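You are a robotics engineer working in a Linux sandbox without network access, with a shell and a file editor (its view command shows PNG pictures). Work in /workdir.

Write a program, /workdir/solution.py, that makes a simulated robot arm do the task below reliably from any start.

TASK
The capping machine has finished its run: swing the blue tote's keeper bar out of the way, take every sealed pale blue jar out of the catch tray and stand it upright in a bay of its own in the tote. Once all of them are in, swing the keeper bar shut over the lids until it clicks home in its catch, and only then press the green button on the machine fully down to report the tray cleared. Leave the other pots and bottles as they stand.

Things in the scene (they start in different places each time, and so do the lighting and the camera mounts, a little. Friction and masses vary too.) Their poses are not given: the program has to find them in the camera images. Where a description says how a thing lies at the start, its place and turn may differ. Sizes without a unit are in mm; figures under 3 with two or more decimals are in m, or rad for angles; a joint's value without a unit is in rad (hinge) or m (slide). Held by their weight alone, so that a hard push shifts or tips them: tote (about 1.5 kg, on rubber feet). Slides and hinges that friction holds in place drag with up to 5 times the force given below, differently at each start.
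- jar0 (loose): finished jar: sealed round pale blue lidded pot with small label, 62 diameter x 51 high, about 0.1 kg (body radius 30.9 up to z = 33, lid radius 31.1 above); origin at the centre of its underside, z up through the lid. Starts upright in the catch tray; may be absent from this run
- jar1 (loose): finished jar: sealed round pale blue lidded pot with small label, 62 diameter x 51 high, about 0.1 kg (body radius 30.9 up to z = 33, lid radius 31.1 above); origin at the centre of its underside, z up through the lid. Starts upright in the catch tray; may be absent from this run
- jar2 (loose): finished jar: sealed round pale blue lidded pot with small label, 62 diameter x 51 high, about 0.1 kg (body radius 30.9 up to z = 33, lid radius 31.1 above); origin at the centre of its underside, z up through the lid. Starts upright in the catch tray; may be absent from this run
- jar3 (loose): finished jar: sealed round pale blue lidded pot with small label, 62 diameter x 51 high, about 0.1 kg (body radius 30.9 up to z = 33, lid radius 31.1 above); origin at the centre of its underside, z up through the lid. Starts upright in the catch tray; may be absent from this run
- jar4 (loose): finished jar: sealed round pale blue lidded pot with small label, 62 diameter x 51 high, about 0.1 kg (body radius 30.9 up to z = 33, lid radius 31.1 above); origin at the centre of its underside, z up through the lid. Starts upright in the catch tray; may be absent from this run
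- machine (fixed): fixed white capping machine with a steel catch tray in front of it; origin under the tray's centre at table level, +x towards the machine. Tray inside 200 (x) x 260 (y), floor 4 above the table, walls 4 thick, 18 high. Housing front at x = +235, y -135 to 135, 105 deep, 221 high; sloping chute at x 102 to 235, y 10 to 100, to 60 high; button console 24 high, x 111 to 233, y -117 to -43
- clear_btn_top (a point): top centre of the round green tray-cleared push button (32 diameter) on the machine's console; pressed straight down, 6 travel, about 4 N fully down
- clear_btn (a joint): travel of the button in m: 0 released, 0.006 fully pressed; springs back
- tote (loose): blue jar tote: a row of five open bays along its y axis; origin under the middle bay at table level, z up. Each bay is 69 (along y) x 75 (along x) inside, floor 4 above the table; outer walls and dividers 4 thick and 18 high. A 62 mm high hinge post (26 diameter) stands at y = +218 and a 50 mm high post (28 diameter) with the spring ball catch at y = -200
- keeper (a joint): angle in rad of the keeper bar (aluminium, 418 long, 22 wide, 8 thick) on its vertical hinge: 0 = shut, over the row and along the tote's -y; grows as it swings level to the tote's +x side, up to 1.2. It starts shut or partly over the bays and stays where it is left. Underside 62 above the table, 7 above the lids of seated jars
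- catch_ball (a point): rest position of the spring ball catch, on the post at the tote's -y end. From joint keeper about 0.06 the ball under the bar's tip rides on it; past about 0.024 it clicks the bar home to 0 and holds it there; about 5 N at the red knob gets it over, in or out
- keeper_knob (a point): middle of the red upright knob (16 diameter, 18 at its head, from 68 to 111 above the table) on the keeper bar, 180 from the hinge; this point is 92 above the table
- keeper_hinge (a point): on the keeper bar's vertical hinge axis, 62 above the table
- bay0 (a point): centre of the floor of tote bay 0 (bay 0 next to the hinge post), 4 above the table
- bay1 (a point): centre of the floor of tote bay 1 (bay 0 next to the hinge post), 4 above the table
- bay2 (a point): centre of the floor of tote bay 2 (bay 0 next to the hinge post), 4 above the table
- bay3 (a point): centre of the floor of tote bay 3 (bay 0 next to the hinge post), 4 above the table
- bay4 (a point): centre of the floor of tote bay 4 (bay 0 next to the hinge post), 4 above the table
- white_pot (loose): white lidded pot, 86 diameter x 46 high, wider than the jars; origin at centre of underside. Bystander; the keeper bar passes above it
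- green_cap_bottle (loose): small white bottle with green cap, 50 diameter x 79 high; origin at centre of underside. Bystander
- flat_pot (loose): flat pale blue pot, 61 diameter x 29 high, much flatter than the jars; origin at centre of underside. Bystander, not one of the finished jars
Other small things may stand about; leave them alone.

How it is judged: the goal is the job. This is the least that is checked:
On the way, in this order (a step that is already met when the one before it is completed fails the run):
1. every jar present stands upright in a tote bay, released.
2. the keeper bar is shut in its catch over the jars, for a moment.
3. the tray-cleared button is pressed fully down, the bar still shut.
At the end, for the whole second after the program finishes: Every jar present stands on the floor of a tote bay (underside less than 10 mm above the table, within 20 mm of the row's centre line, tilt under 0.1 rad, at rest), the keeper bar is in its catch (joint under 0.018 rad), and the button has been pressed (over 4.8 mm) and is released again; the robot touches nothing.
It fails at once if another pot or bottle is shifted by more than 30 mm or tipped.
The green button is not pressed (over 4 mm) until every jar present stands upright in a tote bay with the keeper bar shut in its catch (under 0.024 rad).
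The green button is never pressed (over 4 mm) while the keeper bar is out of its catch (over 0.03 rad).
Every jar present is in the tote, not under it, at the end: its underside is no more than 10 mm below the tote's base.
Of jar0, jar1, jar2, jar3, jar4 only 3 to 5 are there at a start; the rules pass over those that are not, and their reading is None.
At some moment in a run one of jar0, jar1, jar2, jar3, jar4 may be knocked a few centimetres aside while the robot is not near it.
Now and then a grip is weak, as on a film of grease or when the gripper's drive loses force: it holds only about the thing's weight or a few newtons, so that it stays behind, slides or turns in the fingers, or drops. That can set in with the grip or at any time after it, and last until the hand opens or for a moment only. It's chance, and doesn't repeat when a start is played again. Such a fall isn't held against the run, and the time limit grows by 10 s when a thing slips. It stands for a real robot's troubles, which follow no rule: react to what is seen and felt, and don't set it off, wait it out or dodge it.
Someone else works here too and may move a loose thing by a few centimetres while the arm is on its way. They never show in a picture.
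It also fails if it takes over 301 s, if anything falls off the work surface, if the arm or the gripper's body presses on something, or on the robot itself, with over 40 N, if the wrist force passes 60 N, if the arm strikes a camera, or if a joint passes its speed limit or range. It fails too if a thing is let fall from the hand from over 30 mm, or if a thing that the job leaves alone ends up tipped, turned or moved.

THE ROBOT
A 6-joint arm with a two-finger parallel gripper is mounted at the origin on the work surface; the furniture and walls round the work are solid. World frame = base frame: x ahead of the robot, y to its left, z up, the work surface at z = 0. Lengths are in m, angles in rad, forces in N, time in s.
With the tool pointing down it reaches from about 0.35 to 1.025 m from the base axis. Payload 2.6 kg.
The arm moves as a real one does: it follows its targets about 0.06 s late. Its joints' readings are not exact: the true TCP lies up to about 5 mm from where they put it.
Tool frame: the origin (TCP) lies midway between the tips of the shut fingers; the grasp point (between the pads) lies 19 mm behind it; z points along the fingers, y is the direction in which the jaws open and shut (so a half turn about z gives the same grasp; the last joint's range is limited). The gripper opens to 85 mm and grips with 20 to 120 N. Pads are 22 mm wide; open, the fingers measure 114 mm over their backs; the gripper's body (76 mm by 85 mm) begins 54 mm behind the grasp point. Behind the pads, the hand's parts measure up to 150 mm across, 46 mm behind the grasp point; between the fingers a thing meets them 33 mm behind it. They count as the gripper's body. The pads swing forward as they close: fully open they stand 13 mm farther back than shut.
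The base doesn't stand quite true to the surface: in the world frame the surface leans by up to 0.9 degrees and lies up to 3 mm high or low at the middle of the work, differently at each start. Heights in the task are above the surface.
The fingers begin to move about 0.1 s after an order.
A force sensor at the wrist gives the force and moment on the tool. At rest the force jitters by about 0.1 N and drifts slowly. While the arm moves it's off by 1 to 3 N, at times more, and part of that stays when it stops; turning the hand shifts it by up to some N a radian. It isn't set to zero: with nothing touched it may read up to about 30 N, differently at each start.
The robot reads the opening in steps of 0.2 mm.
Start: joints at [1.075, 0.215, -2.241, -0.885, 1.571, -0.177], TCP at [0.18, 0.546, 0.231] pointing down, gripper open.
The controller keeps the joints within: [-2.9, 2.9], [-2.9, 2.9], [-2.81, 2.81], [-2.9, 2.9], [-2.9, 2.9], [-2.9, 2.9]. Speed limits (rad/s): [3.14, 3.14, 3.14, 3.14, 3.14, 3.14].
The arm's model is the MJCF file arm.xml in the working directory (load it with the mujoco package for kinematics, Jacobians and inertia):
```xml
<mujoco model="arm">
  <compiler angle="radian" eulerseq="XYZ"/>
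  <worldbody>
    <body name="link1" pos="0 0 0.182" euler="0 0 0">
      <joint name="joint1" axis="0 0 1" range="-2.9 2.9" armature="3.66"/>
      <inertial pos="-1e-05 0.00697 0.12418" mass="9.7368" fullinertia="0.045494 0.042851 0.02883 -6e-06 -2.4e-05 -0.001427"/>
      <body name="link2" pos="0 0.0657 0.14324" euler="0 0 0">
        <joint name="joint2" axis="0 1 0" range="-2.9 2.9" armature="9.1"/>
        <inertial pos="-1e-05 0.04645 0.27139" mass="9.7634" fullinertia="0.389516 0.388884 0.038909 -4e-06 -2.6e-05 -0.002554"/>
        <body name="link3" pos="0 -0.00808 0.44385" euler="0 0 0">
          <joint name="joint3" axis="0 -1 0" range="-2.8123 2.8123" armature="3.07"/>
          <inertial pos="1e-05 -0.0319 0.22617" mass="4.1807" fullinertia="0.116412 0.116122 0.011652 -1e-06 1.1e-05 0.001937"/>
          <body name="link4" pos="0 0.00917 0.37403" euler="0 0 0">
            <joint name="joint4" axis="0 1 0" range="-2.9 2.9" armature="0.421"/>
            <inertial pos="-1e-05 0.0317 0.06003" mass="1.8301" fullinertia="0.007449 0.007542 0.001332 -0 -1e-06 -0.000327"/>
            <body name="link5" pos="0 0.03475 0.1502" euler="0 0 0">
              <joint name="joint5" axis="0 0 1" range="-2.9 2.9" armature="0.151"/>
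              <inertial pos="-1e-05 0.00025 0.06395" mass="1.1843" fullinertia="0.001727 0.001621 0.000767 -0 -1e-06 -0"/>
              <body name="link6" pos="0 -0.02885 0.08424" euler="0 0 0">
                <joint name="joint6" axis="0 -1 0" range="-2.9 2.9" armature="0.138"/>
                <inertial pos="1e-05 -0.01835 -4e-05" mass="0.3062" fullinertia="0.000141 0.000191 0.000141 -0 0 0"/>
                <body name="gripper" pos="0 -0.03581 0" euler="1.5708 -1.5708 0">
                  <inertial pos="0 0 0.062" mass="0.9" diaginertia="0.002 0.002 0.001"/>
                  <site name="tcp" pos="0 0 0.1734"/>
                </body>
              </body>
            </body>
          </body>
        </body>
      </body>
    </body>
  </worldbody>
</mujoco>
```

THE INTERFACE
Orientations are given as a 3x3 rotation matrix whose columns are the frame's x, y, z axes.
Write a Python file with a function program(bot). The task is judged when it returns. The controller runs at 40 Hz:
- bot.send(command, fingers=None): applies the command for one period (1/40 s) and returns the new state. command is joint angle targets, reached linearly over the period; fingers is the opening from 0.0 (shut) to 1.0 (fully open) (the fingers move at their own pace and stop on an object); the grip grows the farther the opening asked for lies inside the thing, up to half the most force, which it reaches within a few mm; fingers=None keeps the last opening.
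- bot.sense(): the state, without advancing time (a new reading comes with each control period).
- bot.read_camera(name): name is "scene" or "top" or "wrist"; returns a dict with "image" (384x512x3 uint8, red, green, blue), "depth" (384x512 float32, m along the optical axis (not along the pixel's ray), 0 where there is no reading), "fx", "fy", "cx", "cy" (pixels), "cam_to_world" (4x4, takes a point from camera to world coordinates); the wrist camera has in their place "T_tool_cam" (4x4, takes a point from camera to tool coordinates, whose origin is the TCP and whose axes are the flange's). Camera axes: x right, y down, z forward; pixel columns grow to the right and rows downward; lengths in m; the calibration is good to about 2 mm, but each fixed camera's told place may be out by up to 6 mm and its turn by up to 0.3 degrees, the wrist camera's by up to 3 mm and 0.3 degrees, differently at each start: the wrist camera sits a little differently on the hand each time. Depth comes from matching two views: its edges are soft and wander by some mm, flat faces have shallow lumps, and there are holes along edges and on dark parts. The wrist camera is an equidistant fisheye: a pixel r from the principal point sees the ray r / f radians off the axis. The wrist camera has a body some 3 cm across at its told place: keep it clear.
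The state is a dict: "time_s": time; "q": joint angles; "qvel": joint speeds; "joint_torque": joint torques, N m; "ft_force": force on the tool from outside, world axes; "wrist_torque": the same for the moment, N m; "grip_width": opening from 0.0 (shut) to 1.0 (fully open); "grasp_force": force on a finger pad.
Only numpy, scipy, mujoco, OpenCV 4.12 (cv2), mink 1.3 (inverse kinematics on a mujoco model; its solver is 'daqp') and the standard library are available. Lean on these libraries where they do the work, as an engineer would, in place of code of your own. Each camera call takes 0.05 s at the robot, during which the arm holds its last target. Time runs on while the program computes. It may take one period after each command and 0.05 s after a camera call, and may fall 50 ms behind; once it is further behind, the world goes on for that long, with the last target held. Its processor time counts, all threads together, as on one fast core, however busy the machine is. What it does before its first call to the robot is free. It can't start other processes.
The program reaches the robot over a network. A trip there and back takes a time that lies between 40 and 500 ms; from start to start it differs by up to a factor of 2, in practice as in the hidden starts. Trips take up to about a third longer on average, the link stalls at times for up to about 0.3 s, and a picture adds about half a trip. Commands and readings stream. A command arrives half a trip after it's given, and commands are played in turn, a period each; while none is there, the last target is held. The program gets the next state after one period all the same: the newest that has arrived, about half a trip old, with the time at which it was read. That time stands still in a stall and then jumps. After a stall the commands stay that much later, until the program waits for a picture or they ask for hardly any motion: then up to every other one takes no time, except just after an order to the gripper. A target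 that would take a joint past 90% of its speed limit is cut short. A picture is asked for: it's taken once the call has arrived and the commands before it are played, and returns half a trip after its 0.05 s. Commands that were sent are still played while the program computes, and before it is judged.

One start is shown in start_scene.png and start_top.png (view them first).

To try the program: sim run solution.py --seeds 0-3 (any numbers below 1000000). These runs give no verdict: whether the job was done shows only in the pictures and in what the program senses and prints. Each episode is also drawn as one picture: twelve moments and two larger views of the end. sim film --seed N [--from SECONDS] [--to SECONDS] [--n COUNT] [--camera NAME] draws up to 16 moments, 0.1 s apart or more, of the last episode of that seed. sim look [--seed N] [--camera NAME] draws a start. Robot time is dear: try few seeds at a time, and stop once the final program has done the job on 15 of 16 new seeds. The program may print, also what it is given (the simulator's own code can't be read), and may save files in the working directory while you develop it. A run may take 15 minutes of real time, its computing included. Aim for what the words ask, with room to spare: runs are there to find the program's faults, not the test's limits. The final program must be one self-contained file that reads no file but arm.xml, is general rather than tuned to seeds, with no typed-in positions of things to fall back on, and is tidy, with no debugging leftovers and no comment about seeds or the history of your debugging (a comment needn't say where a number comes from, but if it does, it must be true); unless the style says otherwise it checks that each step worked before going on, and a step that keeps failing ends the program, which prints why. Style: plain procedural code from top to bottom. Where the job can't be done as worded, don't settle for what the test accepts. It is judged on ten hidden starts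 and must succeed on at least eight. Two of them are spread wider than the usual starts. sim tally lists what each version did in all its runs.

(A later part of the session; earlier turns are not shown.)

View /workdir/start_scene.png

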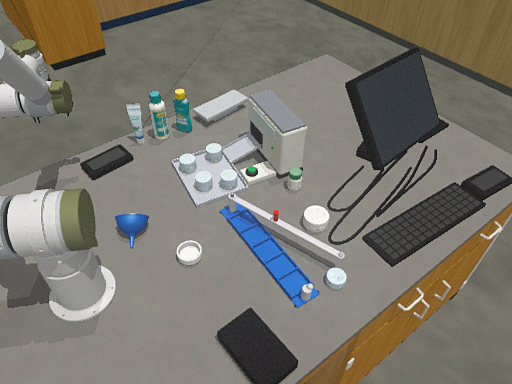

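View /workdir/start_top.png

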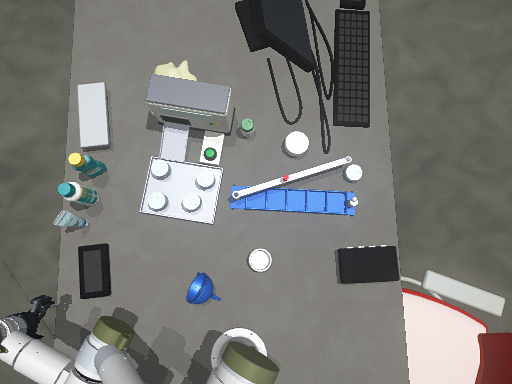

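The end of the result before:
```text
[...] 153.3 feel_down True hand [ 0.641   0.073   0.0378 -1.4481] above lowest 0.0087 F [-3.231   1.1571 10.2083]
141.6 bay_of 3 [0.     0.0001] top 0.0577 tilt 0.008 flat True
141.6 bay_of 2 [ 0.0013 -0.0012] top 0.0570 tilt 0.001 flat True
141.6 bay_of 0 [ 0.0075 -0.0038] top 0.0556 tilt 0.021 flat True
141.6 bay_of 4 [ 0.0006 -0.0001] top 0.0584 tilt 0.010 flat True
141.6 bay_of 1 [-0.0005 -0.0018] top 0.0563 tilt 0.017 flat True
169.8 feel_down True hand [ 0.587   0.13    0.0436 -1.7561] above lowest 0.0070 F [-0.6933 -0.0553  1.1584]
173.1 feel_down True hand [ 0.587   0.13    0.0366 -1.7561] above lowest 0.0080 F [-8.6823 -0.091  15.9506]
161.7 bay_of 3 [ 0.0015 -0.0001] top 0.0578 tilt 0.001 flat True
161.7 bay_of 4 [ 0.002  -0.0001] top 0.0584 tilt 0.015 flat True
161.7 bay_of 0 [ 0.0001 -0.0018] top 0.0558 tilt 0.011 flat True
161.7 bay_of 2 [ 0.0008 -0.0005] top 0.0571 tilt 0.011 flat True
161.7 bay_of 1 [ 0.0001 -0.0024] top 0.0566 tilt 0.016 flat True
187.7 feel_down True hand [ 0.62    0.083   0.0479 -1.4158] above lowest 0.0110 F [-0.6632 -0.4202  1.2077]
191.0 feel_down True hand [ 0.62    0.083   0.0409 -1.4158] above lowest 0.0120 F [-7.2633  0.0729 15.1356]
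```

```bash
cd /workdir; sim run solution.py --seeds 200-207 | grep -v 'jars in the tote'
```

```text
seed 200: ran (151.62 s, 5.82 s of it while the program computed)
  peaks (forces smoothed over 0.04 s; joint_speed as a share of its limit): {'wrist_N': 33.96, 'joint_speed': 0.67}
  printed:
    opening the keeper from 0.33 to 0.87 rad
    keeper shut at 0.003 rad
    button pressed to its stop, 6.3 mm down
    tray cleared and reported
seed 201: ran (174.8 s, 7.27 s of it while the program computed)
  peaks (forces smoothed over 0.04 s; joint_speed as a share of its limit): {'wrist_N': 36.36, 'joint_speed': 0.67}; upsets: ['jar2 knocked at 10.5 s']
  printed:
    opening the keeper from 0.22 to 0.87 rad
    keeper shut at 0.002 rad
    button pressed to its stop, 6.3 mm down
    tray cleared and reported
seed 202: ran (125.92 s, 4.78 s of it while the program computed)
  peaks (forces smoothed over 0.04 s; joint_speed as a share of its limit): {'wrist_N': 31.4, 'joint_speed': 0.67}; upsets: ['jar2 knocked at 32.6 s']
  printed:
    opening the keeper from 0.11 to 0.87 rad
    keeper shut at 0.001 rad
    button pressed to its stop, 6.3 mm down
    tray cleared and reported
seed 203: ran (129.47 s, 4.6 s of it while the program computed)
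  peaks (forces smoothed over 0.04 s; joint_speed as a share of its limit): {'wrist_N': 36.96, 'joint_speed': 0.67}; upsets: ['tote was moved 23 mm at 3.7 s', 'jar4 knocked at 14.2 s']
  printed:
    opening the keeper from 0.17 to 0.87 rad
    keeper shut at -0.003 rad
    button pressed to its stop, 6.3 mm down
    tray cleared and reported
seed 204: ran (176.15 s, 6.86 s of it while the program computed)
  peaks (forces smoothed over 0.04 s; joint_speed as a share of its limit): {'wrist_N': 34.95, 'joint_speed': 0.66}; upsets: ['jar0 knocked at 23.1 s']
  printed:
    opening the keeper from 0.19 to 0.87 rad
    keeper shut at 0.003 rad
    button pressed to its stop, 7.0 mm down
    tray cleared and reported
seed 205: ran (191.3 s, 8.16 s of it while the program computed)
  peaks (forces smoothed over 0.04 s; joint_speed as a share of its limit): {'wrist_N': 21.87, 'joint_speed': 0.68}; upsets: ['tote was moved 21 mm at 4.2 s', 'jar1 knocked at 13.0 s']
  printed:
    opening the keeper from 0.41 to 0.87 rad
    the jar met something on its way into bay 1
    the jar met something on its way into bay 1
    the jar cannot go in as it is held: setting it aside
    the jar met something on its way into bay 1
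    the jar met something on its way into bay 1
    the jar cannot go in as it is held: setting it aside
    keeper shut at -0.000 rad
    button pressed to its stop, 6.3 mm down
    tray cleared and reported
seed 206: ran (174.87 s, 7.07 s of it while the program computed)
  peaks (forces smoothed over 0.04 s; joint_speed as a share of its limit): {'wrist_N': 35.99, 'joint_speed': 0.67}; upsets: ['tote was moved 22 mm at 3.9 s', 'jar2 knocked at 65.8 s']
  printed:
    opening the keeper from 0.20 to 0.87 rad
    keeper shut at -0.001 rad
    button pressed to its stop, 5.6 mm down
    tray cleared and reported
seed 207: ran (178.52 s, 6.67 s of it while the program computed)
  peaks (forces smoothed over 0.04 s; joint_speed as a share of its limit): {'wrist_N': 36.36, 'joint_speed': 0.68}; upsets: ['tote was moved 16 mm at 3.5 s', 'jar3 knocked at 44.6 s']
  printed:
    opening the keeper from 0.32 to 0.87 rad
    keeper shut at 0.001 rad
    button pressed to its stop, 6.3 mm down
    tray cleared and reported
seed 200 drawn, picture: /workdir/pics/film_55_200.png
seed 201 drawn, picture: /workdir/pics/film_55_201.png
seed 202 drawn, picture: /workdir/pics/film_55_202.png
seed 203 drawn, picture: /workdir/pics/film_55_203.png
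seed 204 drawn, picture: /workdir/pics/film_55_204.png
seed 205 drawn, picture: /workdir/pics/film_55_205.png
seed 206 drawn, picture: /workdir/pics/film_55_206.png
seed 207 drawn, picture: /workdir/pics/film_55_207.png
8 run
```

```bash
cd /workdir; rm dev/r_*; cat solution.py dev/hook.py > dev/dbg2.py; cat >> dev/dbg2.py <<'E'
def put_aside(*a): raise RuntimeError('test over')
def shut_keeper(*a): raise RuntimeError('test over')
E
sim run dev/dbg2.py --seeds 205; grep -v plan_grip dev/r_*.txt
```

```text
seed 205: ran (100.54 s, 4.08 s of it while the program computed)
  peaks (forces smoothed over 0.04 s; joint_speed as a share of its limit): {'wrist_N': 8.89, 'joint_speed': 0.68}; upsets: ['tote was moved 21 mm at 3.9 s', 'jar1 knocked at 13.0 s']
  printed:
    opening the keeper from 0.42 to 0.87 rad
    24 s: 0 of 3 jars in the tote
    the jar met something on its way into bay 1
    51 s: 1 of 3 jars in the tote
    74 s: 2 of 3 jars in the tote
    99 s: 3 of 3 jars in the tote
    stopped: test over
    log 337059
seed 205 drawn, picture: /workdir/pics/film_56_205.png
1 run
0.0 find_button None
0.0 find_button [0.6825 0.1665 0.0412]
0.0 find_button [0.6825 0.1665 0.0412]
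6.1 fit_walls [ 0.4166 -0.1312 -0.0677] 0.97 n=5001
9.5 fit_walls [ 0.4158 -0.1356 -0.0667] 0.99 n=5191
11.9 fit_walls [ 0.4183 -0.134  -0.0678] 0.95 n=3908
13.2 fit_walls [ 0.4182 -0.1344 -0.0656] 0.95 n=3932
13.2 keeper_angle 0.4157
13.2 keeper_angle    hand [ 0.4183 -0.134   0.22   -0.0678] F [ 4.1192 -3.6361 -5.4375]
13.2 calibrate_wrist_camera [-0.0022 -0.0003] [ 0.0118  0.0013  0.9999 -0.0008]
13.7 fit_walls [ 0.416  -0.134  -0.0669] 0.96 n=3985
13.7 keeper_angle 0.4151
13.7 keeper_angle    hand [ 0.4182 -0.1344  0.22   -0.0656] F [ 4.1428 -3.4889 -5.2287]
13.7 free_swing 0.8700
21.5 fit_walls [ 0.4162 -0.1342 -0.065 ] 0.97 n=4384
21.5 keeper_angle 0.8476
21.5 keeper_angle    hand [ 0.416  -0.134   0.22   -0.0669] F [ 4.4826 -3.6053 -5.2317]
21.5 free_swing 0.8700
24.0 bay_of None [0.1407 0.5346] top 0.0566 tilt 0.005 flat True
24.0 bay_of None [0.1439 0.4454] top 0.0568 tilt 0.011 flat True
24.0 bay_of None [0.1674 0.3303] top 0.0570 tilt 0.012 flat True
29.3 pick True
30.6 jar_in_hand ahead=-0.0033 tilt=0.0031 depth=0.0183 secure=1.0
30.6 choose_yaw [ 0.4209 -0.0613] -1.64 room 0.0320
30.6 plan_carry [0.6049 0.1797] [ 0.3461 -0.0565] len 0.35 rmin 0.351 h [28 28 45 66 83 85 85 85 85 85 72 54]
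34.3 jar_in_hand ahead=-0.0032 tilt=0.0039 depth=0.0183 secure=1.0
34.3 fit_walls [ 0.4165 -0.1328 -0.0627] 0.98 n=7307
35.7 follow BLOCKED [ 0.4034 -0.0652  0.0539 -1.6358]
36.5 jar_in_hand ahead=-0.0033 tilt=0.001 depth=0.0182 secure=1.0
36.5 choose_yaw [ 0.4209 -0.0613] -1.64 room 0.0320
36.5 plan_carry [ 0.4034 -0.0652] [ 0.3461 -0.0565] len 0.06 rmin 0.351 h [37 37 37 37 37 37 37 37 37 37 37 37]
38.5 jar_in_hand ahead=-0.0034 tilt=0.003 depth=0.0182 secure=1.0
38.5 fit_walls [ 0.4164 -0.1326 -0.0637] 0.98 n=7470
42.5 feel_down False hand [ 0.4209 -0.0631  0.0302 -1.6358] above lowest -0.0010 F [-0.2975 -0.1696 -0.2088]
44.4 feel_down True hand [ 0.4209 -0.0631  0.0212 -1.6358] above lowest 0.0030 F [-1.6572  1.1638  8.2664]
48.1 fit_walls [ 0.4161 -0.1343 -0.067 ] 0.96 n=4183
48.1 keeper_angle 0.8499
48.1 keeper_angle    hand [ 0.4162 -0.1342  0.22   -0.065 ] F [ 4.2851 -3.2731 -5.3196]
48.1 free_swing 0.8700
50.7 bay_of 1 [ 0.0016 -0.0024] top 0.0569 tilt 0.015 flat True
50.7 bay_of None [0.1432 0.4457] top 0.0565 tilt 0.010 flat True
50.7 bay_of None [0.1394 0.5352] top 0.0563 tilt 0.011 flat True
55.9 pick True
57.1 jar_in_hand ahead=-0.0025 tilt=0.0011 depth=0.018 secure=1.0
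57.1 choose_yaw [ 0.4161 -0.1343] -1.64 room 0.0298
57.1 plan_carry [0.5888 0.3003] [ 0.3413 -0.1293] len 0.50 rmin 0.365 h [28 28 28 30 58 84 85 85 85 82 75 72]
61.8 jar_in_hand ahead=-0.0024 tilt=0.0019 depth=0.018 secure=1.0
61.8 fit_walls [ 0.4155 -0.1338 -0.0656] 0.99 n=5791
66.7 feel_down False hand [ 0.4154 -0.1362  0.03   -1.6378] above lowest -0.0010 F [ 0.1592  0.1689 -0.2322]
68.7 feel_down True hand [ 0.4154 -0.1362  0.021  -1.6378] above lowest 0.0030 F [-2.0882  1.6102  9.9543]
72.0 fit_walls [ 0.4156 -0.1346 -0.0663] 0.94 n=4044
72.0 keeper_angle 0.8498
72.0 keeper_angle    hand [ 0.4161 -0.1343  0.22   -0.067 ] F [ 4.0097 -3.5434 -5.244 ]
72.0 free_swing 0.8700
74.5 bay_of 2 [ 0.0021 -0.0022] top 0.0578 tilt 0.013 flat True
74.5 bay_of 1 [ 0.0015 -0.0026] top 0.0568 tilt 0.024 flat True
74.5 bay_of None [0.1405 0.5357] top 0.0567 tilt 0.009 flat True
80.3 pick True
81.1 jar_in_hand ahead=-0.0028 tilt=0.0015 depth=0.0184 secure=1.0
81.1 choose_yaw [ 0.4108 -0.2074] -1.64 room 0.0325
81.1 plan_carry [0.5915 0.3908] [ 0.336  -0.2024] len 0.65 rmin 0.392 h [28 28 28 28 34 74 85 85 85 77 71 71]
86.8 jar_in_hand ahead=-0.0027 tilt=0.0024 depth=0.0184 secure=1.0
86.8 fit_walls [ 0.4138 -0.1338 -0.0626] 0.99 n=4549
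91.6 feel_down False hand [ 0.409  -0.2094  0.0304 -1.6371] above lowest -0.0010 F [0.3303 0.2118 0.5767]
93.3 feel_down True hand [ 0.409  -0.2094  0.0224 -1.6371] above lowest 0.0040 F [0.2124 0.6982 2.0506]
96.7 fit_walls [ 0.4159 -0.1348 -0.0673] 0.91 n=3586
96.7 keeper_angle 0.8513
96.7 keeper_angle    hand [ 0.4156 -0.1346  0.22   -0.0663] F [ 4.208  -3.6988 -5.1978]
96.7 free_swing 0.8700
99.1 bay_of 2 [ 0.0018 -0.0019] top 0.0577 tilt 0.007 flat True
99.1 bay_of 3 [ 0.001 -0.   ] top 0.0583 tilt 0.008 flat True
99.1 bay_of 1 [ 0.0017 -0.0022] top 0.0569 tilt 0.013 flat True
```

```bash
cd /workdir; python dev/lg.py 337059 34.5 35.4 1
```

```text
34.51 [ 0.3471 -0.0566  0.0589 -1.6358] z 0.0591 [ 3.9 -2.7 -6.7] w 60.3 g 65.1
34.52 [ 0.3477 -0.0566  0.0589 -1.6358] z 0.0591 [ 4.  -2.6 -6.6] w 60.3 g 65.1
34.56 [ 0.3486 -0.0567  0.0589 -1.6358] z 0.0591 [ 3.8 -2.7 -6.6] w 60.3 g 65.1
34.58 [ 0.3497 -0.0568  0.0589 -1.6358] z 0.0591 [ 3.7 -2.6 -7.3] w 60.3 g 65.1
34.61 [ 0.351  -0.0569  0.0589 -1.6358] z 0.0594 [ 2.7 -2.5 -7.6] w 60.3 g 65.1
34.63 [ 0.3525 -0.057   0.0589 -1.6358] z 0.0599 [ 2.  -2.1 -7.6] w 60.3 g 65.1
34.65 [ 0.3543 -0.0572  0.0589 -1.6358] z 0.0604 [ 2.9 -2.  -6.3] w 60.3 g 65.1
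34.68 [ 0.3563 -0.0574  0.0589 -1.6358] z 0.0613 [ 4.1 -2.7 -5.5] w 60.3 g 65.1
34.71 [ 0.3585 -0.0576  0.0589 -1.6358] z 0.0617 [ 3.9 -3.4 -5.5] w 60.3 g 65.1
34.73 [ 0.3609 -0.0578  0.0589 -1.6358] z 0.0619 [ 3.1 -3.2 -5.8] w 60.3 g 65.1
34.76 [ 0.3635 -0.058   0.0589 -1.6358] z 0.0620 [ 2.8 -2.4 -6. ] w 60.3 g 65.1
34.78 [ 0.3663 -0.0583  0.0589 -1.6358] z 0.0620 [ 2.7 -2.4 -6.3] w 60.3 g 65.1
34.81 [ 0.3692 -0.0585  0.0589 -1.6358] z 0.0620 [ 2.8 -2.8 -5.8] w 60.3 g 65.1
34.83 [ 0.3723 -0.0588  0.0589 -1.6358] z 0.0620 [ 3.2 -2.9 -5.9] w 60.3 g 65.1
34.86 [ 0.3754 -0.0591  0.0589 -1.6358] z 0.0621 [ 4.  -3.  -6.3] w 60.3 g 65.1
34.88 [ 0.3786 -0.0594  0.0589 -1.6358] z 0.0621 [ 4.3 -2.5 -6.5] w 60.3 g 65.1
34.91 [ 0.3818 -0.0597  0.0589 -1.6358] z 0.0620 [ 3.8 -2.2 -6.6] w 60.3 g 65.1
34.93 [ 0.3851 -0.0599  0.0589 -1.6358] z 0.0620 [ 3.6 -2.8 -6.3] w 60.3 g 65.1
34.96 [ 0.3883 -0.0602  0.0589 -1.6358] z 0.0619 [ 3.8 -3.2 -6.7] w 60.3 g 65.1
34.98 [ 0.3915 -0.0605  0.0589 -1.6358] z 0.0618 [ 4.  -2.8 -6.8] w 60.3 g 65.1
35.01 [ 0.3947 -0.0608  0.0589 -1.6358] z 0.0617 [ 4.1 -2.9 -6.2] w 60.3 g 65.1
35.03 [ 0.3977 -0.0611  0.0589 -1.6358] z 0.0615 [ 3.8 -2.5 -6.9] w 60.3 g 65.1
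35.06 [ 0.4006 -0.0613  0.0589 -1.6358] z 0.0613 [ 4.  -2.9 -6.8] w 60.3 g 65.1
35.08 [ 0.4034 -0.0616  0.0589 -1.6358] z 0.0611 [ 3.8 -2.7 -6.5] w 60.3 g 65.1
35.11 [ 0.406  -0.0618  0.0589 -1.6358] z 0.0608 [ 3.4 -2.8 -7.3] w 60.3 g 65.1
35.13 [ 0.4084 -0.062   0.0589 -1.6358] z 0.0605 [ 3.4 -2.7 -6.8] w 60.3 g 65.1
35.16 [ 0.4106 -0.0622  0.0589 -1.6358] z 0.0601 [ 4.3 -2.6 -5.9] w 60.3 g 65.1
35.18 [ 0.4126 -0.0624  0.0589 -1.6358] z 0.0588 [ 6.8 -3.4 -0.3] w 60.3 g 65.1
35.21 [ 0.4144 -0.0626  0.0589 -1.6358] z 0.0552 [  1.1  -3.5 -12.9] w 60.3 g 65.2
35.23 [ 0.416  -0.0627  0.0589 -1.6358] z 0.0539 [ -1.7  -2.3 -12.7] w 60.3 g 65.3
35.26 [ 0.4128 -0.0633  0.0577 -1.6358] z 0.0550 [ 1.1 -2.8 -9.2] w 60.3 g 65.3
35.28 [ 0.4097 -0.0639  0.0564 -1.6358] z 0.0567 [ 5.6 -2.  -4.7] w 60.3 g 65.3
35.31 [ 0.4065 -0.0645  0.0551 -1.6358] z 0.0575 [ 5.4 -2.2 -5.9] w 60.3 g 65.3
35.33 [ 0.4034 -0.0652  0.0539 -1.6358] z 0.0584 [  5.4  -2.2 -10.3] w 60.3 g 65.3
35.36 [ 0.4034 -0.0652  0.0539 -1.6358] z 0.0600 [ 7.5 -2.6 -5. ] w 60.3 g 65.3
35.38 [ 0.4034 -0.0652  0.0539 -1.6358] z 0.0607 [ 7.1 -2.3 -4.2] w 60.3 g 65.3
```

```bash
cd /workdir; PYTHONPATH=dev python - <<'E' && python dev/reach.py && sim run solution.py --seeds 205,300-306 | grep -v 'jars in the tote'
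from ed import edit
edit(("np.maximum(UPRIGHT_REACH - distance(xy, 0), 0) / 0.21","0.048 * np.logaddexp(0, (UPRIGHT_REACH - distance(xy, 0)) / 0.01)"),
("UPRIGHT_REACH = 0.408","UPRIGHT_REACH = 0.406"),
("(hand_lean(MAP_XY) == 0)","(hand_lean(MAP_XY) < 0.02)"),
("""2.2 * np.sqrt(length),
""","""2.2 * np.sqrt(length),
                  abs(hand_lean(goal[:2]) - hand_lean(start[:2])) / 0.15,
"""),
("""    seconds = max(0.6 + length / 0.15, abs""","""    leaning = np.ptp(hand_lean(route[:, :2]))
    seconds = max(0.6 + length / 0.15 + leaning / 0.15, abs"""),
("""    beside = to_table(rig.tote, BAYS[bay] - [0.075, 0])
""","""    beside = to_table(rig.tote, BAYS[bay] - [0.075, 0])
    if hand_lean(beside) > 0.12:
        beside = to_table(rig.tote, BAYS[bay] - [0.05, 0])
"""))
E
```

```text
    [-0.228  0.911 -2.633 -1.973  1.571 -0.228]
    [-0.228  0.754 -2.657 -1.841  1.571 -0.228]
    [-0.228  0.611 -2.666 -1.706  1.571 -0.228]
    [-0.228  0.32  -2.648 -1.397  1.571 -0.228]
    [-0.228 -0.009 -2.561 -0.981  1.571 -0.228]
seed 205: ran (132.12 s, 5.14 s of it while the program computed)
  peaks (forces smoothed over 0.04 s; joint_speed as a share of its limit): {'wrist_N': 25.98, 'joint_speed': 0.68}; upsets: ['tote was moved 21 mm at 4.1 s', 'jar1 knocked at 13.0 s']
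  printed:
    opening the keeper from 0.42 to 0.87 rad
    keeper shut at -0.002 rad
    button pressed to its stop, 6.3 mm down
    tray cleared and reported
seed 300: ran (136.47 s, 5.39 s of it while the program computed)
  peaks (forces smoothed over 0.04 s; joint_speed as a share of its limit): {'wrist_N': 28.46, 'joint_speed': 0.68}; upsets: ['tote was moved 15 mm at 3.8 s']
  printed:
    opening the keeper from 0.38 to 0.87 rad
    keeper shut at 0.000 rad
    button pressed to its stop, 6.3 mm down
    tray cleared and reported
seed 301: ran (152.11 s, 5.85 s of it while the program computed)
  peaks (forces smoothed over 0.04 s; joint_speed as a share of its limit): {'wrist_N': 34.19, 'joint_speed': 0.67}; upsets: ['tote was moved 23 mm at 3.5 s']
  printed:
    opening the keeper from 0.12 to 0.87 rad
    keeper shut at 0.001 rad
    button pressed to its stop, 6.3 mm down
    tray cleared and reported
seed 302: ran (171.61 s, 6.87 s of it while the program computed)
  peaks (forces smoothed over 0.04 s; joint_speed as a share of its limit): {'wrist_N': 33.6, 'joint_speed': 0.67}; upsets: ['tote was moved 35 mm at 3.8 s']
  printed:
    opening the keeper from 0.32 to 0.87 rad
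    keeper shut at -0.000 rad
    button pressed to its stop, 6.3 mm down
    tray cleared and reported
seed 303: ran (157.99 s, 5.61 s of it while the program computed)
  peaks (forces smoothed over 0.04 s; joint_speed as a share of its limit): {'wrist_N': 30.44, 'joint_speed': 0.67}; upsets: ['jar4 knocked at 53.4 s']
  printed:
    opening the keeper from 0.32 to 0.87 rad
    keeper shut at 0.003 rad
    button pressed to its stop, 7.0 mm down
    tray cleared and reported
seed 304: ran (158.58 s, 6.05 s of it while the program computed)
  peaks (forces smoothed over 0.04 s; joint_speed as a share of its limit): {'wrist_N': 35.46, 'joint_speed': 0.67}
  printed:
    opening the keeper from 0.40 to 0.87 rad
    keeper shut at -0.000 rad
    button pressed to its stop, 5.6 mm down
    tray cleared and reported
seed 305: ran (147.38 s, 5.39 s of it while the program computed)
  peaks (forces smoothed over 0.04 s; joint_speed as a share of its limit): {'wrist_N': 27.63, 'joint_speed': 0.69}; upsets: ['tote was moved 32 mm at 3.6 s', 'jar0 knocked at 17.6 s']
  printed:
    opening the keeper from 0.08 to 0.87 rad
    the jar has shifted in the fingers: putting it back
    keeper shut at -0.002 rad
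    button pressed to its stop, 7.0 mm down
    tray cleared and reported
seed 306: ran (185.71 s, 7.25 s of it while the program computed)
  peaks (forces smoothed over 0.04 s; joint_speed as a share of its limit): {'wrist_N': 35.43, 'joint_speed': 0.67}; upsets: ['tote was moved 31 mm at 3.5 s']
  printed:
    opening the keeper from 0.23 to 0.87 rad
    keeper shut at -0.000 rad
    button pressed to its stop, 5.6 mm down
    tray cleared and reported
seed 205 drawn, picture: /workdir/pics/film_64_205.png
seed 300 drawn, picture: /workdir/pics/film_64_300.png
seed 301 drawn, picture: /workdir/pics/film_64_301.png
seed 302 drawn, picture: /workdir/pics/film_64_302.png
seed 303 drawn, picture: /workdir/pics/film_64_303.png
seed 304 drawn, picture: /workdir/pics/film_64_304.png
seed 305 drawn, picture: /workdir/pics/film_64_305.png
seed 306 drawn, picture: /workdir/pics/film_64_306.png
8 run
```

```bash
cd /workdir; sim run solution.py --seeds 307-315 | grep -v -e 'jars in the tote' -e drawn; sim tally | tail -6; python -c "
import cv2,numpy as np,glob
I=[]
for s in range(300,316):
    im=cv2.imread(glob.glob('pics/film_*_%d.png'%s)[0]);I.append(cv2.putText(im[760:1040,680:1120].copy(),str(s),(5,20),0,.7,(0,0,255),2))
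cv2.imwrite('dev/m.png',np.vstack([np.hstack(I[i:i+4]) for i in range(0,16,4)]))"; awk 'length>100' solution.py; grep -n -i -e seed -e pickle -e 'open(' solution.py; wc -l solution.py
```

View /workdir/dev/m.png

```text
seed 307: ran (181.07 s, 6.68 s of it while the program computed)
  peaks (forces smoothed over 0.04 s; joint_speed as a share of its limit): {'wrist_N': 34.3, 'joint_speed': 0.67}
  printed:
    opening the keeper from 0.24 to 0.87 rad
    keeper shut at -0.001 rad
    button pressed to its stop, 5.6 mm down
    tray cleared and reported
seed 308: ran (156.06 s, 5.76 s of it while the program computed)
  peaks (forces smoothed over 0.04 s; joint_speed as a share of its limit): {'wrist_N': 32.09, 'joint_speed': 0.68}; upsets: ['tote was moved 21 mm at 3.4 s', 'jar1 knocked at 55.2 s']
  printed:
    opening the keeper from 0.19 to 0.87 rad
    keeper shut at -0.000 rad
    button pressed to its stop, 5.6 mm down
    tray cleared and reported
seed 309: ran (124.87 s, 4.37 s of it while the program computed)
  peaks (forces smoothed over 0.04 s; joint_speed as a share of its limit): {'wrist_N': 31.73, 'joint_speed': 0.67}; upsets: ['jar1 knocked at 41.1 s']
  printed:
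    opening the keeper from 0.27 to 0.87 rad
    keeper shut at -0.001 rad
    button pressed to its stop, 6.3 mm down
    tray cleared and reported
seed 310: ran (158.42 s, 5.83 s of it while the program computed)
  peaks (forces smoothed over 0.04 s; joint_speed as a share of its limit): {'wrist_N': 31.35, 'joint_speed': 0.67}
  printed:
    opening the keeper from 0.11 to 0.87 rad
    keeper shut at 0.001 rad
    button pressed to its stop, 6.3 mm down
    tray cleared and reported
seed 311: ran (154.8 s, 5.9 s of it while the program computed)
  peaks (forces smoothed over 0.04 s; joint_speed as a share of its limit): {'wrist_N': 32.66, 'joint_speed': 0.68}; upsets: ['jar1 knocked at 42.5 s']
  printed:
    opening the keeper from 0.36 to 0.87 rad
    keeper shut at 0.002 rad
    button pressed to its stop, 6.3 mm down
    tray cleared and reported
seed 312: ran (169.88 s, 6.37 s of it while the program computed)
  peaks (forces smoothed over 0.04 s; joint_speed as a share of its limit): {'wrist_N': 27.62, 'joint_speed': 0.69}; upsets: ['tote was moved 31 mm at 4.7 s', 'jar1 knocked at 20.0 s']
  printed:
    opening the keeper from 0.06 to 0.87 rad
    the jar has slipped out of the hand
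    keeper shut at 0.000 rad
    button pressed to its stop, 6.3 mm down
    tray cleared and reported
seed 313: ran (136.29 s, 5.0 s of it while the program computed)
  peaks (forces smoothed over 0.04 s; joint_speed as a share of its limit): {'wrist_N': 29.61, 'joint_speed': 0.67}; upsets: ['tote was moved 16 mm at 3.7 s', 'jar4 knocked at 51.1 s']
  printed:
    opening the keeper from 0.18 to 0.87 rad
    keeper shut at -0.000 rad
    button pressed to its stop, 6.3 mm down
    tray cleared and reported
seed 314: ran (156.93 s, 5.89 s of it while the program computed)
  peaks (forces smoothed over 0.04 s; joint_speed as a share of its limit): {'wrist_N': 29.68, 'joint_speed': 0.67}; upsets: ['tote was moved 18 mm at 4.0 s', 'jar1 knocked at 35.2 s']
  printed:
    opening the keeper from 0.08 to 0.87 rad
    the jar has slipped out of the hand
    the jar has slipped out of the hand
    keeper shut at -0.000 rad
    button pressed to its stop, 6.3 mm down
    tray cleared and reported
seed 315: ran (169.69 s, 6.17 s of it while the program computed)
  peaks (forces smoothed over 0.04 s; joint_speed as a share of its limit): {'wrist_N': 32.58, 'joint_speed': 0.67}; upsets: ['jar3 knocked at 67.0 s']
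  printed:
    opening the keeper from 0.41 to 0.87 rad
    the jar has slipped out of the hand
    keeper shut at 0.005 rad
    button pressed to its stop, 6.3 mm down
    tray cleared and reported
9 run
version 13, solution.py: 8 runs, on seeds 100-107; peak wrist force 62 N, highest fall 1 mm, largest shift of a thing to be left alone 0 mm
version 14, dev/dbg.py: 3 runs, on seeds 102,104,106; peak wrist force 64 N, highest fall 1 mm, largest shift of a thing to be left alone 0 mm
version 15, dev/dbg.py: 4 runs, on seeds 102-104,106; peak wrist force 34 N, highest fall 0 mm, largest shift of a thing to be left alone 0 mm
version 16, solution.py: 8 runs, on seeds 200-207; peak wrist force 37 N, highest fall 1 mm, largest shift of a thing to be left alone 0 mm
version 17, dev/dbg2.py: 1 runs, on seeds 205; peak wrist force 9 N, highest fall 0 mm, largest shift of a thing to be left alone 0 mm
version 18, solution.py as it stands: 17 runs, on seeds 205,300-315; peak wrist force 36 N, highest fall 0 mm, largest shift of a thing to be left alone 0 mm
957 solution.py
```

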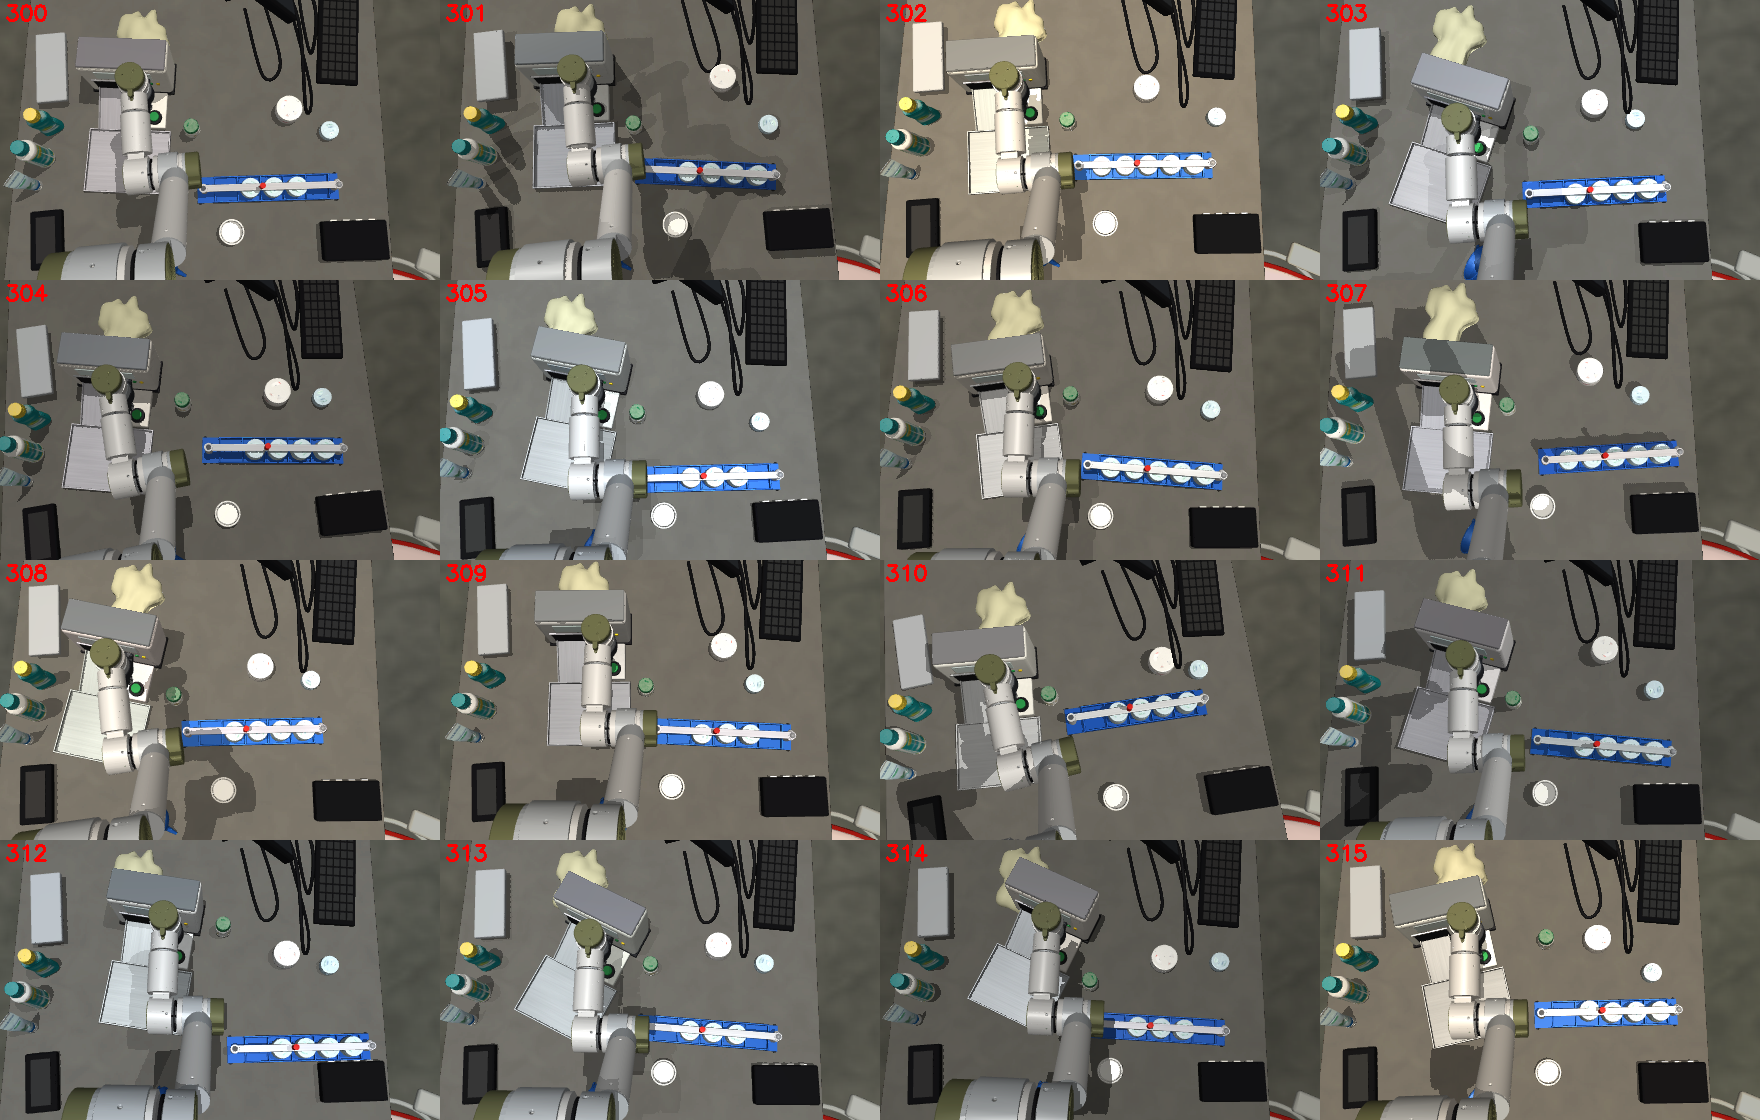

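```bash
cd /workdir; for s in $(seq 300 315); do sim look --seed $s --camera top; done | sed 's/picture: //' > dev/l.txt; python -c "
import cv2,numpy as np
I=[cv2.putText(cv2.resize(cv2.imread(f.strip())[140:280,110:270],None,fx=2.4,fy=2.4,interpolation=cv2.INTER_CUBIC),str(300+i),(5,20),0,.7,(0,0,255),2) for i,f in enumerate(open('dev/l.txt'))]
cv2.imwrite('dev/m.png',np.vstack([np.hstack(I[i:i+4]) for i in range(0,16,4)]))"; rm -f dev/*.pkl; sim tally | head -13
```

View /workdir/dev/m.png

```text
versions 1-6: 9 runs
version 7, dev/dbg.py: 1 runs, on seeds 6; peak wrist force 31 N, highest fall 0 mm, largest shift of a thing to be left alone 0 mm
version 8, dev/dbg.py: 4 runs, on seeds 0-3; peak wrist force 34 N, highest fall 1 mm, largest shift of a thing to be left alone 0 mm
version 9, dev/dbg.py: 10 runs, on seeds 0-1,12,14,25,30; peak wrist force 13 N, highest fall 0 mm, largest shift of a thing to be left alone 0 mm
version 10, dev/dbg.py: 4 runs, on seeds 0,12,25,30; peak wrist force 34 N, highest fall 0 mm, largest shift of a thing to be left alone 0 mm
version 11, dev/droptest.py: 3 runs, on seeds 5,8-9; peak wrist force 30 N, highest fall 15 mm, largest shift of a thing to be left alone 0 mm
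version 12, dev/leantest.py: 1 runs, on seeds 15; peak wrist force 36 N, highest fall 3 mm, largest shift of a thing to be left alone 0 mm
version 13, solution.py: 8 runs, on seeds 100-107; peak wrist force 62 N, highest fall 1 mm, largest shift of a thing to be left alone 0 mm
version 14, dev/dbg.py: 3 runs, on seeds 102,104,106; peak wrist force 64 N, highest fall 1 mm, largest shift of a thing to be left alone 0 mm
version 15, dev/dbg.py: 4 runs, on seeds 102-104,106; peak wrist force 34 N, highest fall 0 mm, largest shift of a thing to be left alone 0 mm
version 16, solution.py: 8 runs, on seeds 200-207; peak wrist force 37 N, highest fall 1 mm, largest shift of a thing to be left alone 0 mm
version 17, dev/dbg2.py: 1 runs, on seeds 205; peak wrist force 9 N, highest fall 0 mm, largest shift of a thing to be left alone 0 mm
version 18, solution.py as it stands: 17 runs, on seeds 205,300-315; peak wrist force 36 N, highest fall 0 mm, largest shift of a thing to be left alone 0 mm
```

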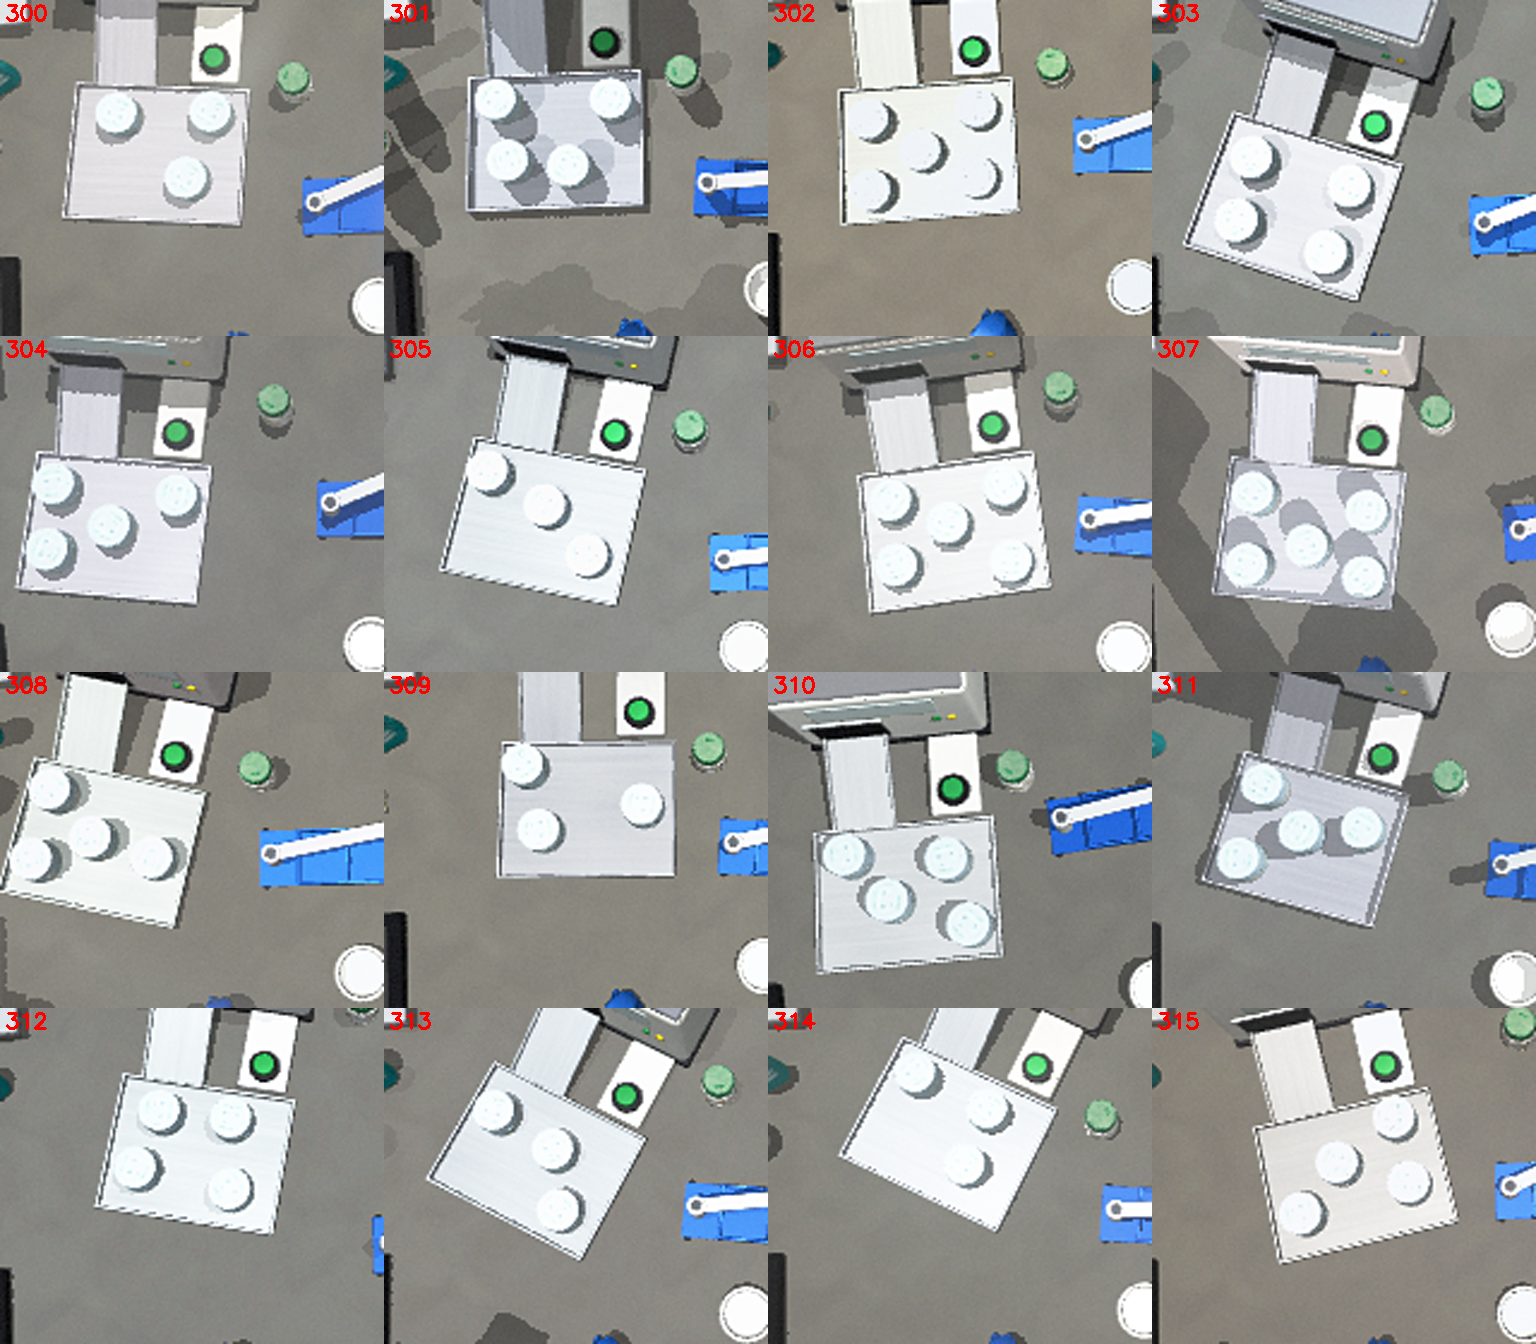

